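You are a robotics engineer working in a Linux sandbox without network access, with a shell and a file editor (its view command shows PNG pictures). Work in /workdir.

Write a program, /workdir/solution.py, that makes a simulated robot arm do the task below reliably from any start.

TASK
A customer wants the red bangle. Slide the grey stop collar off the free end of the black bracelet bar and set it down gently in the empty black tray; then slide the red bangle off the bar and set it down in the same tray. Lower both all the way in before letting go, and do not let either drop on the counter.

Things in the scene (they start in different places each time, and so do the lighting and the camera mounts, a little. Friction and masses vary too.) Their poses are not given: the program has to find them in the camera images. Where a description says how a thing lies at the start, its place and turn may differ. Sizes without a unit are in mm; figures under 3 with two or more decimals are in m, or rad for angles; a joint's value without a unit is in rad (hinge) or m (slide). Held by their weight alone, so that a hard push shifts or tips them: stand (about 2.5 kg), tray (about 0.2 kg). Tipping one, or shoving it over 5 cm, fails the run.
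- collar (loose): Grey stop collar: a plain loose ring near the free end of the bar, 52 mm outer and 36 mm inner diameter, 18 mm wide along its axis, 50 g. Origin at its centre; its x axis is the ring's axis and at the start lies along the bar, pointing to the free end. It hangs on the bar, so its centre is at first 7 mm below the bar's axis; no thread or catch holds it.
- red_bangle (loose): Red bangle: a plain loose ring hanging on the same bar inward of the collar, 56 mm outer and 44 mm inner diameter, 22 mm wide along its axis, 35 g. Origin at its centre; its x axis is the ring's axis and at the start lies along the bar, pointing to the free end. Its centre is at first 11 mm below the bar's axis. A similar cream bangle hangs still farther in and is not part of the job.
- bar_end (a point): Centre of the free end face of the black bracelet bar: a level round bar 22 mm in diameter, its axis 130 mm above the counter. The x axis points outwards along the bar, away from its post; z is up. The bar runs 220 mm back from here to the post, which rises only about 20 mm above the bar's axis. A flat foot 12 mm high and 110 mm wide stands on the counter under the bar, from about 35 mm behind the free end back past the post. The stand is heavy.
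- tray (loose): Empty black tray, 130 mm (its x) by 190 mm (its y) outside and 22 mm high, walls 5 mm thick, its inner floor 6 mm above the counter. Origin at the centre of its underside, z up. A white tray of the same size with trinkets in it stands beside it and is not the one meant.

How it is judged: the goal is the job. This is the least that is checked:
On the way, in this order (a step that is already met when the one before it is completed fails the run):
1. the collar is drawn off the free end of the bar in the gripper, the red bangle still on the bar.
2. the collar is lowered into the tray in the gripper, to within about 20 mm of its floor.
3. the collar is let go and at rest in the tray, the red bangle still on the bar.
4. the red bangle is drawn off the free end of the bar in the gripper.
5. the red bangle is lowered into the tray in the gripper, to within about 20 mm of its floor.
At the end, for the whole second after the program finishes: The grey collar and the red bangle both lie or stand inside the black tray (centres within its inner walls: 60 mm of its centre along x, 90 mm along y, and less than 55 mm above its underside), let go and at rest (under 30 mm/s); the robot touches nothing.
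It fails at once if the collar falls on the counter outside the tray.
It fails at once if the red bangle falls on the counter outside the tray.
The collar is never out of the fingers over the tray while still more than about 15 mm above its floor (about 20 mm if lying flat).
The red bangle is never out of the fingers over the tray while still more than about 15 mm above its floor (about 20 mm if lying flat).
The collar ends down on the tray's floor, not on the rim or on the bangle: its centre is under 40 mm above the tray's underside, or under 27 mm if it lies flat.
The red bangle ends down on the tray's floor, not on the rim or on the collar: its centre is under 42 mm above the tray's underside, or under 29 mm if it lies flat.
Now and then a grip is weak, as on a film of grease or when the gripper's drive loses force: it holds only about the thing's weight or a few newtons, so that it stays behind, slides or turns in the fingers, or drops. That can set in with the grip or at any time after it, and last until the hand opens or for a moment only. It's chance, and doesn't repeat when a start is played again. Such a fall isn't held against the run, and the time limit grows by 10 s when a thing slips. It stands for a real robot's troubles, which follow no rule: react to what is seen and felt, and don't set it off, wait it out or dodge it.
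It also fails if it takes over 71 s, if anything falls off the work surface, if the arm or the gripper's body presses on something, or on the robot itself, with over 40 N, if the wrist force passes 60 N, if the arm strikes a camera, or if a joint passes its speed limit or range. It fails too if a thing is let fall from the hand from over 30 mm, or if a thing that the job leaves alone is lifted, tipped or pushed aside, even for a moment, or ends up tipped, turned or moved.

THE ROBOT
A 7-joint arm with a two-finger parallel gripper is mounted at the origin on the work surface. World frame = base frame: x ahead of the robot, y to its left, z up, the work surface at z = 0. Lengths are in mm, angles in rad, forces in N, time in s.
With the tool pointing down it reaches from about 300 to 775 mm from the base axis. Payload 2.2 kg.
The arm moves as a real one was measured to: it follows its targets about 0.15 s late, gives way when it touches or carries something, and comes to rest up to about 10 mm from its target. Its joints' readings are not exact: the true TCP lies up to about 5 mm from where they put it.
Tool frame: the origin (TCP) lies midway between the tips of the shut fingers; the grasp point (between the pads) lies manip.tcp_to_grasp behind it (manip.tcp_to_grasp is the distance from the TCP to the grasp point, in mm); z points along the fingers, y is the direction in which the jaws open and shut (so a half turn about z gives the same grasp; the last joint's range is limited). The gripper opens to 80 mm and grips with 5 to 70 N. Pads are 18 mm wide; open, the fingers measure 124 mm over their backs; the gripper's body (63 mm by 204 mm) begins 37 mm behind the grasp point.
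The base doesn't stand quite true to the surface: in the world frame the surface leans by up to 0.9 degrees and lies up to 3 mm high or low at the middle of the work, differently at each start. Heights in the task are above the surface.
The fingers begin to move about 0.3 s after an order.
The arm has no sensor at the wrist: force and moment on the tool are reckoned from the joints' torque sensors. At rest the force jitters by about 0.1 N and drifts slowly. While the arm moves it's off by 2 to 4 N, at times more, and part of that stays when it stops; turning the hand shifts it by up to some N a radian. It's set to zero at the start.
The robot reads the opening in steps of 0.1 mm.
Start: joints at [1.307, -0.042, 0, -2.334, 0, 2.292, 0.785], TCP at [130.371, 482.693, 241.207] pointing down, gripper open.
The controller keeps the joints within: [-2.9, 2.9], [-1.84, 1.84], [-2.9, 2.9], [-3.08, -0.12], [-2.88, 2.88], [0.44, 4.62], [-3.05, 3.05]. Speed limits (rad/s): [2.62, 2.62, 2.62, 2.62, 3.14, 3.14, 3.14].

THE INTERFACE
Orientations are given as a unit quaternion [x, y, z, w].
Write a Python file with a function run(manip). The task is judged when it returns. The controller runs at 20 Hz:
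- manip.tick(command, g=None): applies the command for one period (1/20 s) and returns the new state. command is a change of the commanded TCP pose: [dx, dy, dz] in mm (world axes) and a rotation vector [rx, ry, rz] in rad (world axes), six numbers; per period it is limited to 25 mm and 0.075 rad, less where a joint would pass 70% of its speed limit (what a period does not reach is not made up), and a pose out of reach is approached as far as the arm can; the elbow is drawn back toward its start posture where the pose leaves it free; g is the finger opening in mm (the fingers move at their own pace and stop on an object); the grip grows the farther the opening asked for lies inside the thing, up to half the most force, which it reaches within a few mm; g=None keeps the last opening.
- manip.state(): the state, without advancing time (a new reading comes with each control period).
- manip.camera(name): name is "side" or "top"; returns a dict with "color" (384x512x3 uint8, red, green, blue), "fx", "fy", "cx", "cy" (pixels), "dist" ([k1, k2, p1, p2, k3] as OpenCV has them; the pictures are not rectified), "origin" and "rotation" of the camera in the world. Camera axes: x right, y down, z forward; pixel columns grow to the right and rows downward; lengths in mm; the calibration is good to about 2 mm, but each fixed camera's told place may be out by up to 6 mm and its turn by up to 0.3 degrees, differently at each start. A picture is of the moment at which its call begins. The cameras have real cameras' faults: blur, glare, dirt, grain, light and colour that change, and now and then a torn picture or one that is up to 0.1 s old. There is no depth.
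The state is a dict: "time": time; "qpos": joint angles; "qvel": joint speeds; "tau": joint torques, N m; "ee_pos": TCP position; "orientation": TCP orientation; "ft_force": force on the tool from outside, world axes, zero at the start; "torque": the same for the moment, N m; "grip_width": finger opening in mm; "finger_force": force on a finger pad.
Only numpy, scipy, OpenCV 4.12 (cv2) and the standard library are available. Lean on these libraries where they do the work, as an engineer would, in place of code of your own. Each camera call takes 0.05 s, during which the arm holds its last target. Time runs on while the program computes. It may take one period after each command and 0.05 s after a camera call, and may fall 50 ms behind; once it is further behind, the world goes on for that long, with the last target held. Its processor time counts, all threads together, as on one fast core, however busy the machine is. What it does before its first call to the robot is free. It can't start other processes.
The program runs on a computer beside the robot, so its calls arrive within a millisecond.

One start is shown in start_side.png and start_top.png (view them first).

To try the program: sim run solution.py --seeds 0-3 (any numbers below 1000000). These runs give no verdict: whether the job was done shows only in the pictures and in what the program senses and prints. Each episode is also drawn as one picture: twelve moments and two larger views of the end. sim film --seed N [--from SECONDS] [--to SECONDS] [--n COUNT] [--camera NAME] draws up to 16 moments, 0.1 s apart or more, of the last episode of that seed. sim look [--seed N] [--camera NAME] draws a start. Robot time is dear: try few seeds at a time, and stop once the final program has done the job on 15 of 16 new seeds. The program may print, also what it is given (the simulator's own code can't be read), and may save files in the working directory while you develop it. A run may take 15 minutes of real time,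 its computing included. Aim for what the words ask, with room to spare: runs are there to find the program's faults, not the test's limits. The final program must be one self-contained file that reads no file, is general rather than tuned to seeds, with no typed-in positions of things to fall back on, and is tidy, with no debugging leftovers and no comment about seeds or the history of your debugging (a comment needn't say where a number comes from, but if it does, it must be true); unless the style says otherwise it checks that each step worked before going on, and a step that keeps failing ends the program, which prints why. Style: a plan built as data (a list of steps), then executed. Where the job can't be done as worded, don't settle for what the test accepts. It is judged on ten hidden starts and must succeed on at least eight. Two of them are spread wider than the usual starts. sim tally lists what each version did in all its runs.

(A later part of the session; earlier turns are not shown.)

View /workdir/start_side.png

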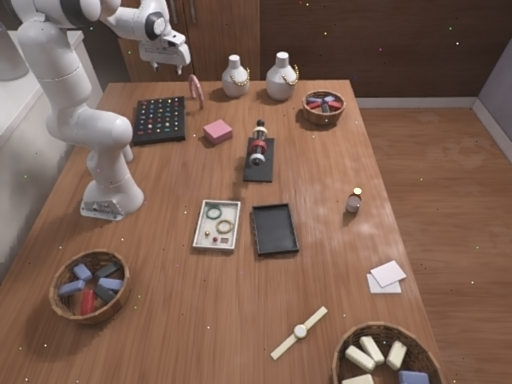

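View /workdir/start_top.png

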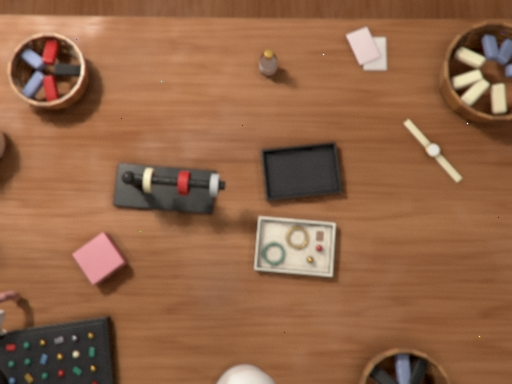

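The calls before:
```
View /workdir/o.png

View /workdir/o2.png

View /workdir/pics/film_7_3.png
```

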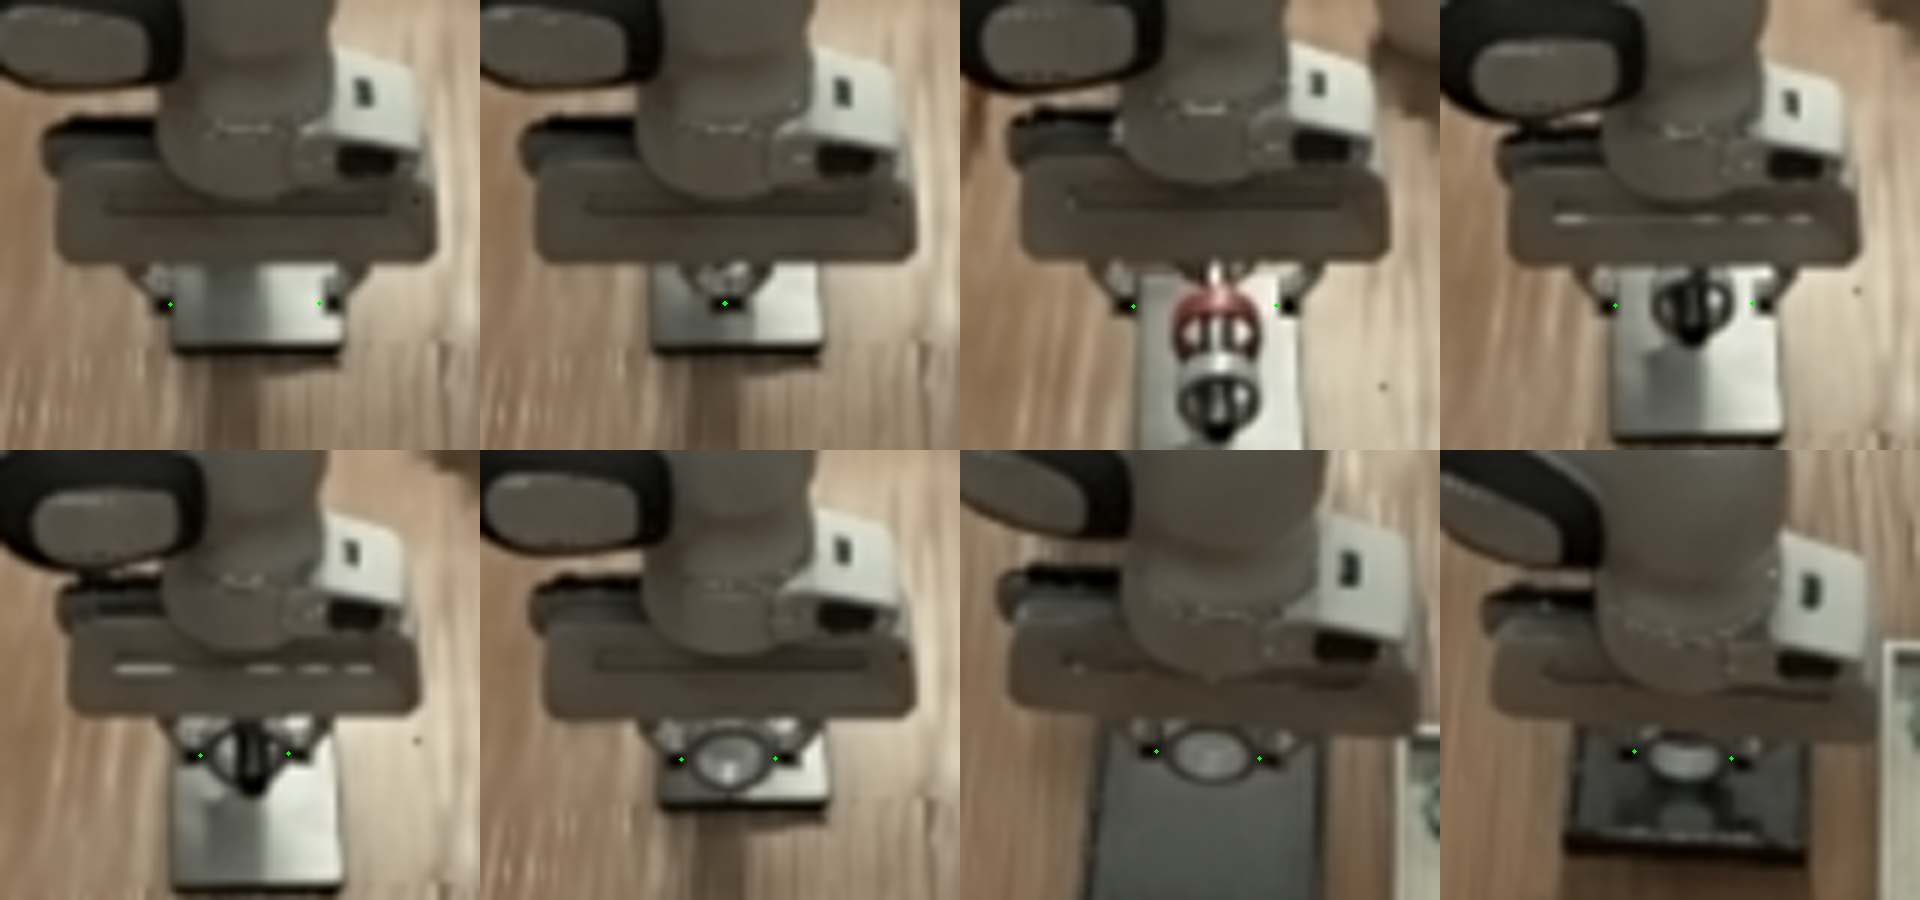

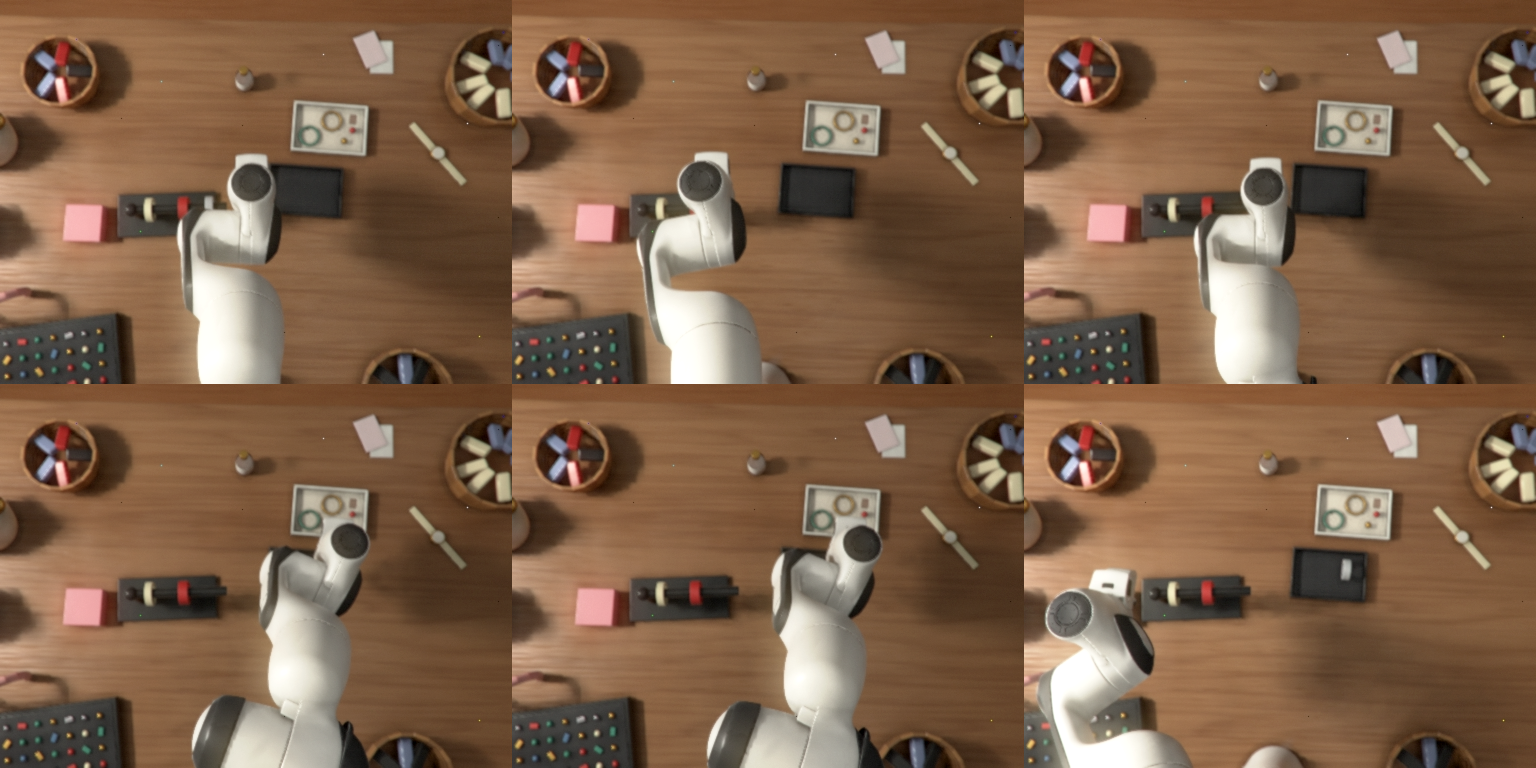

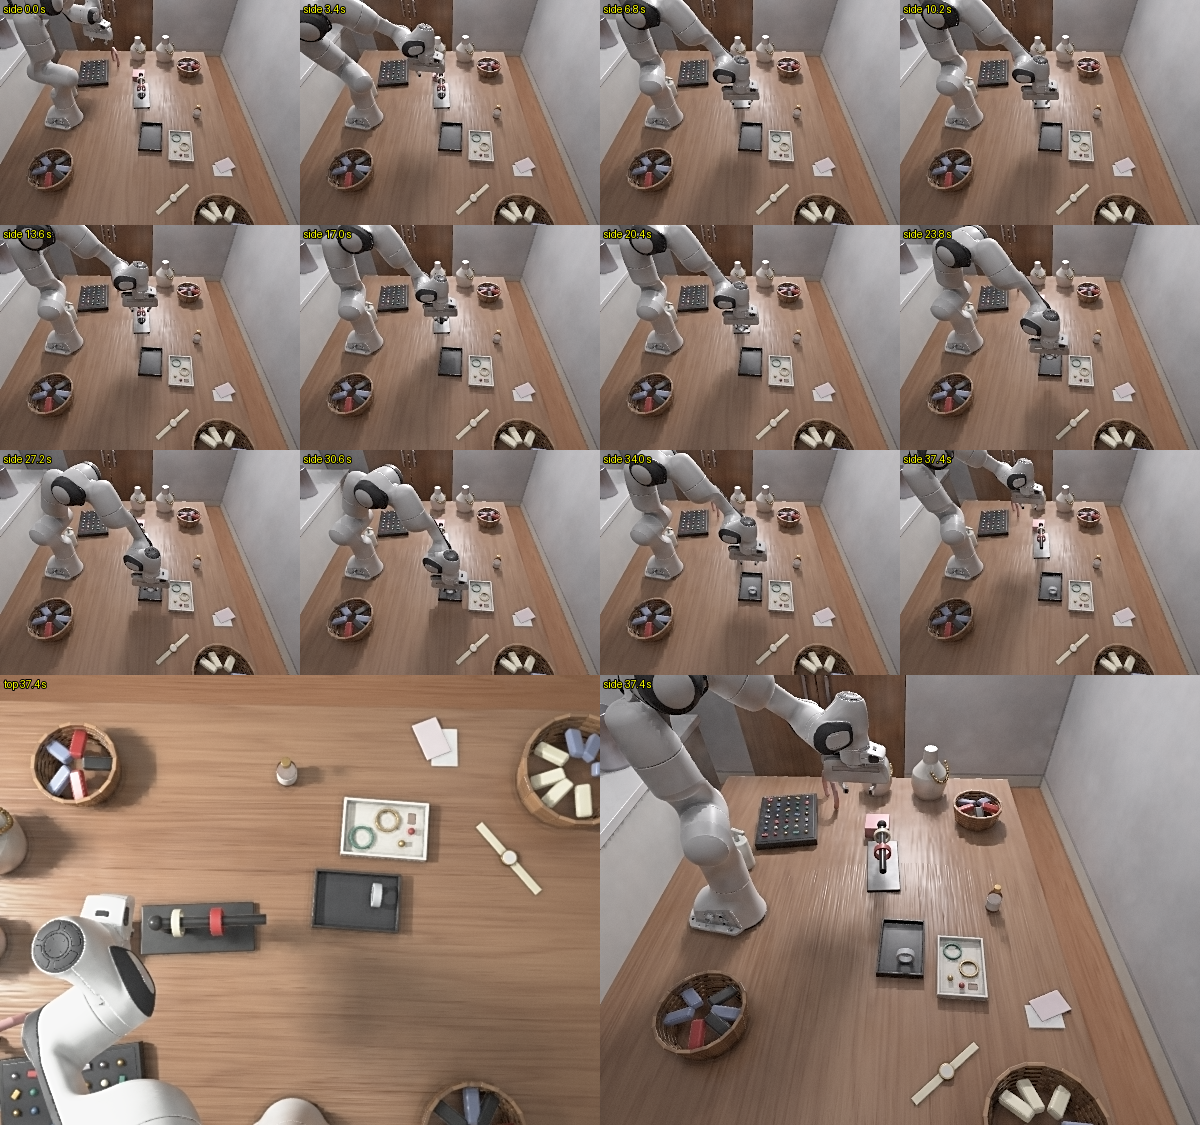

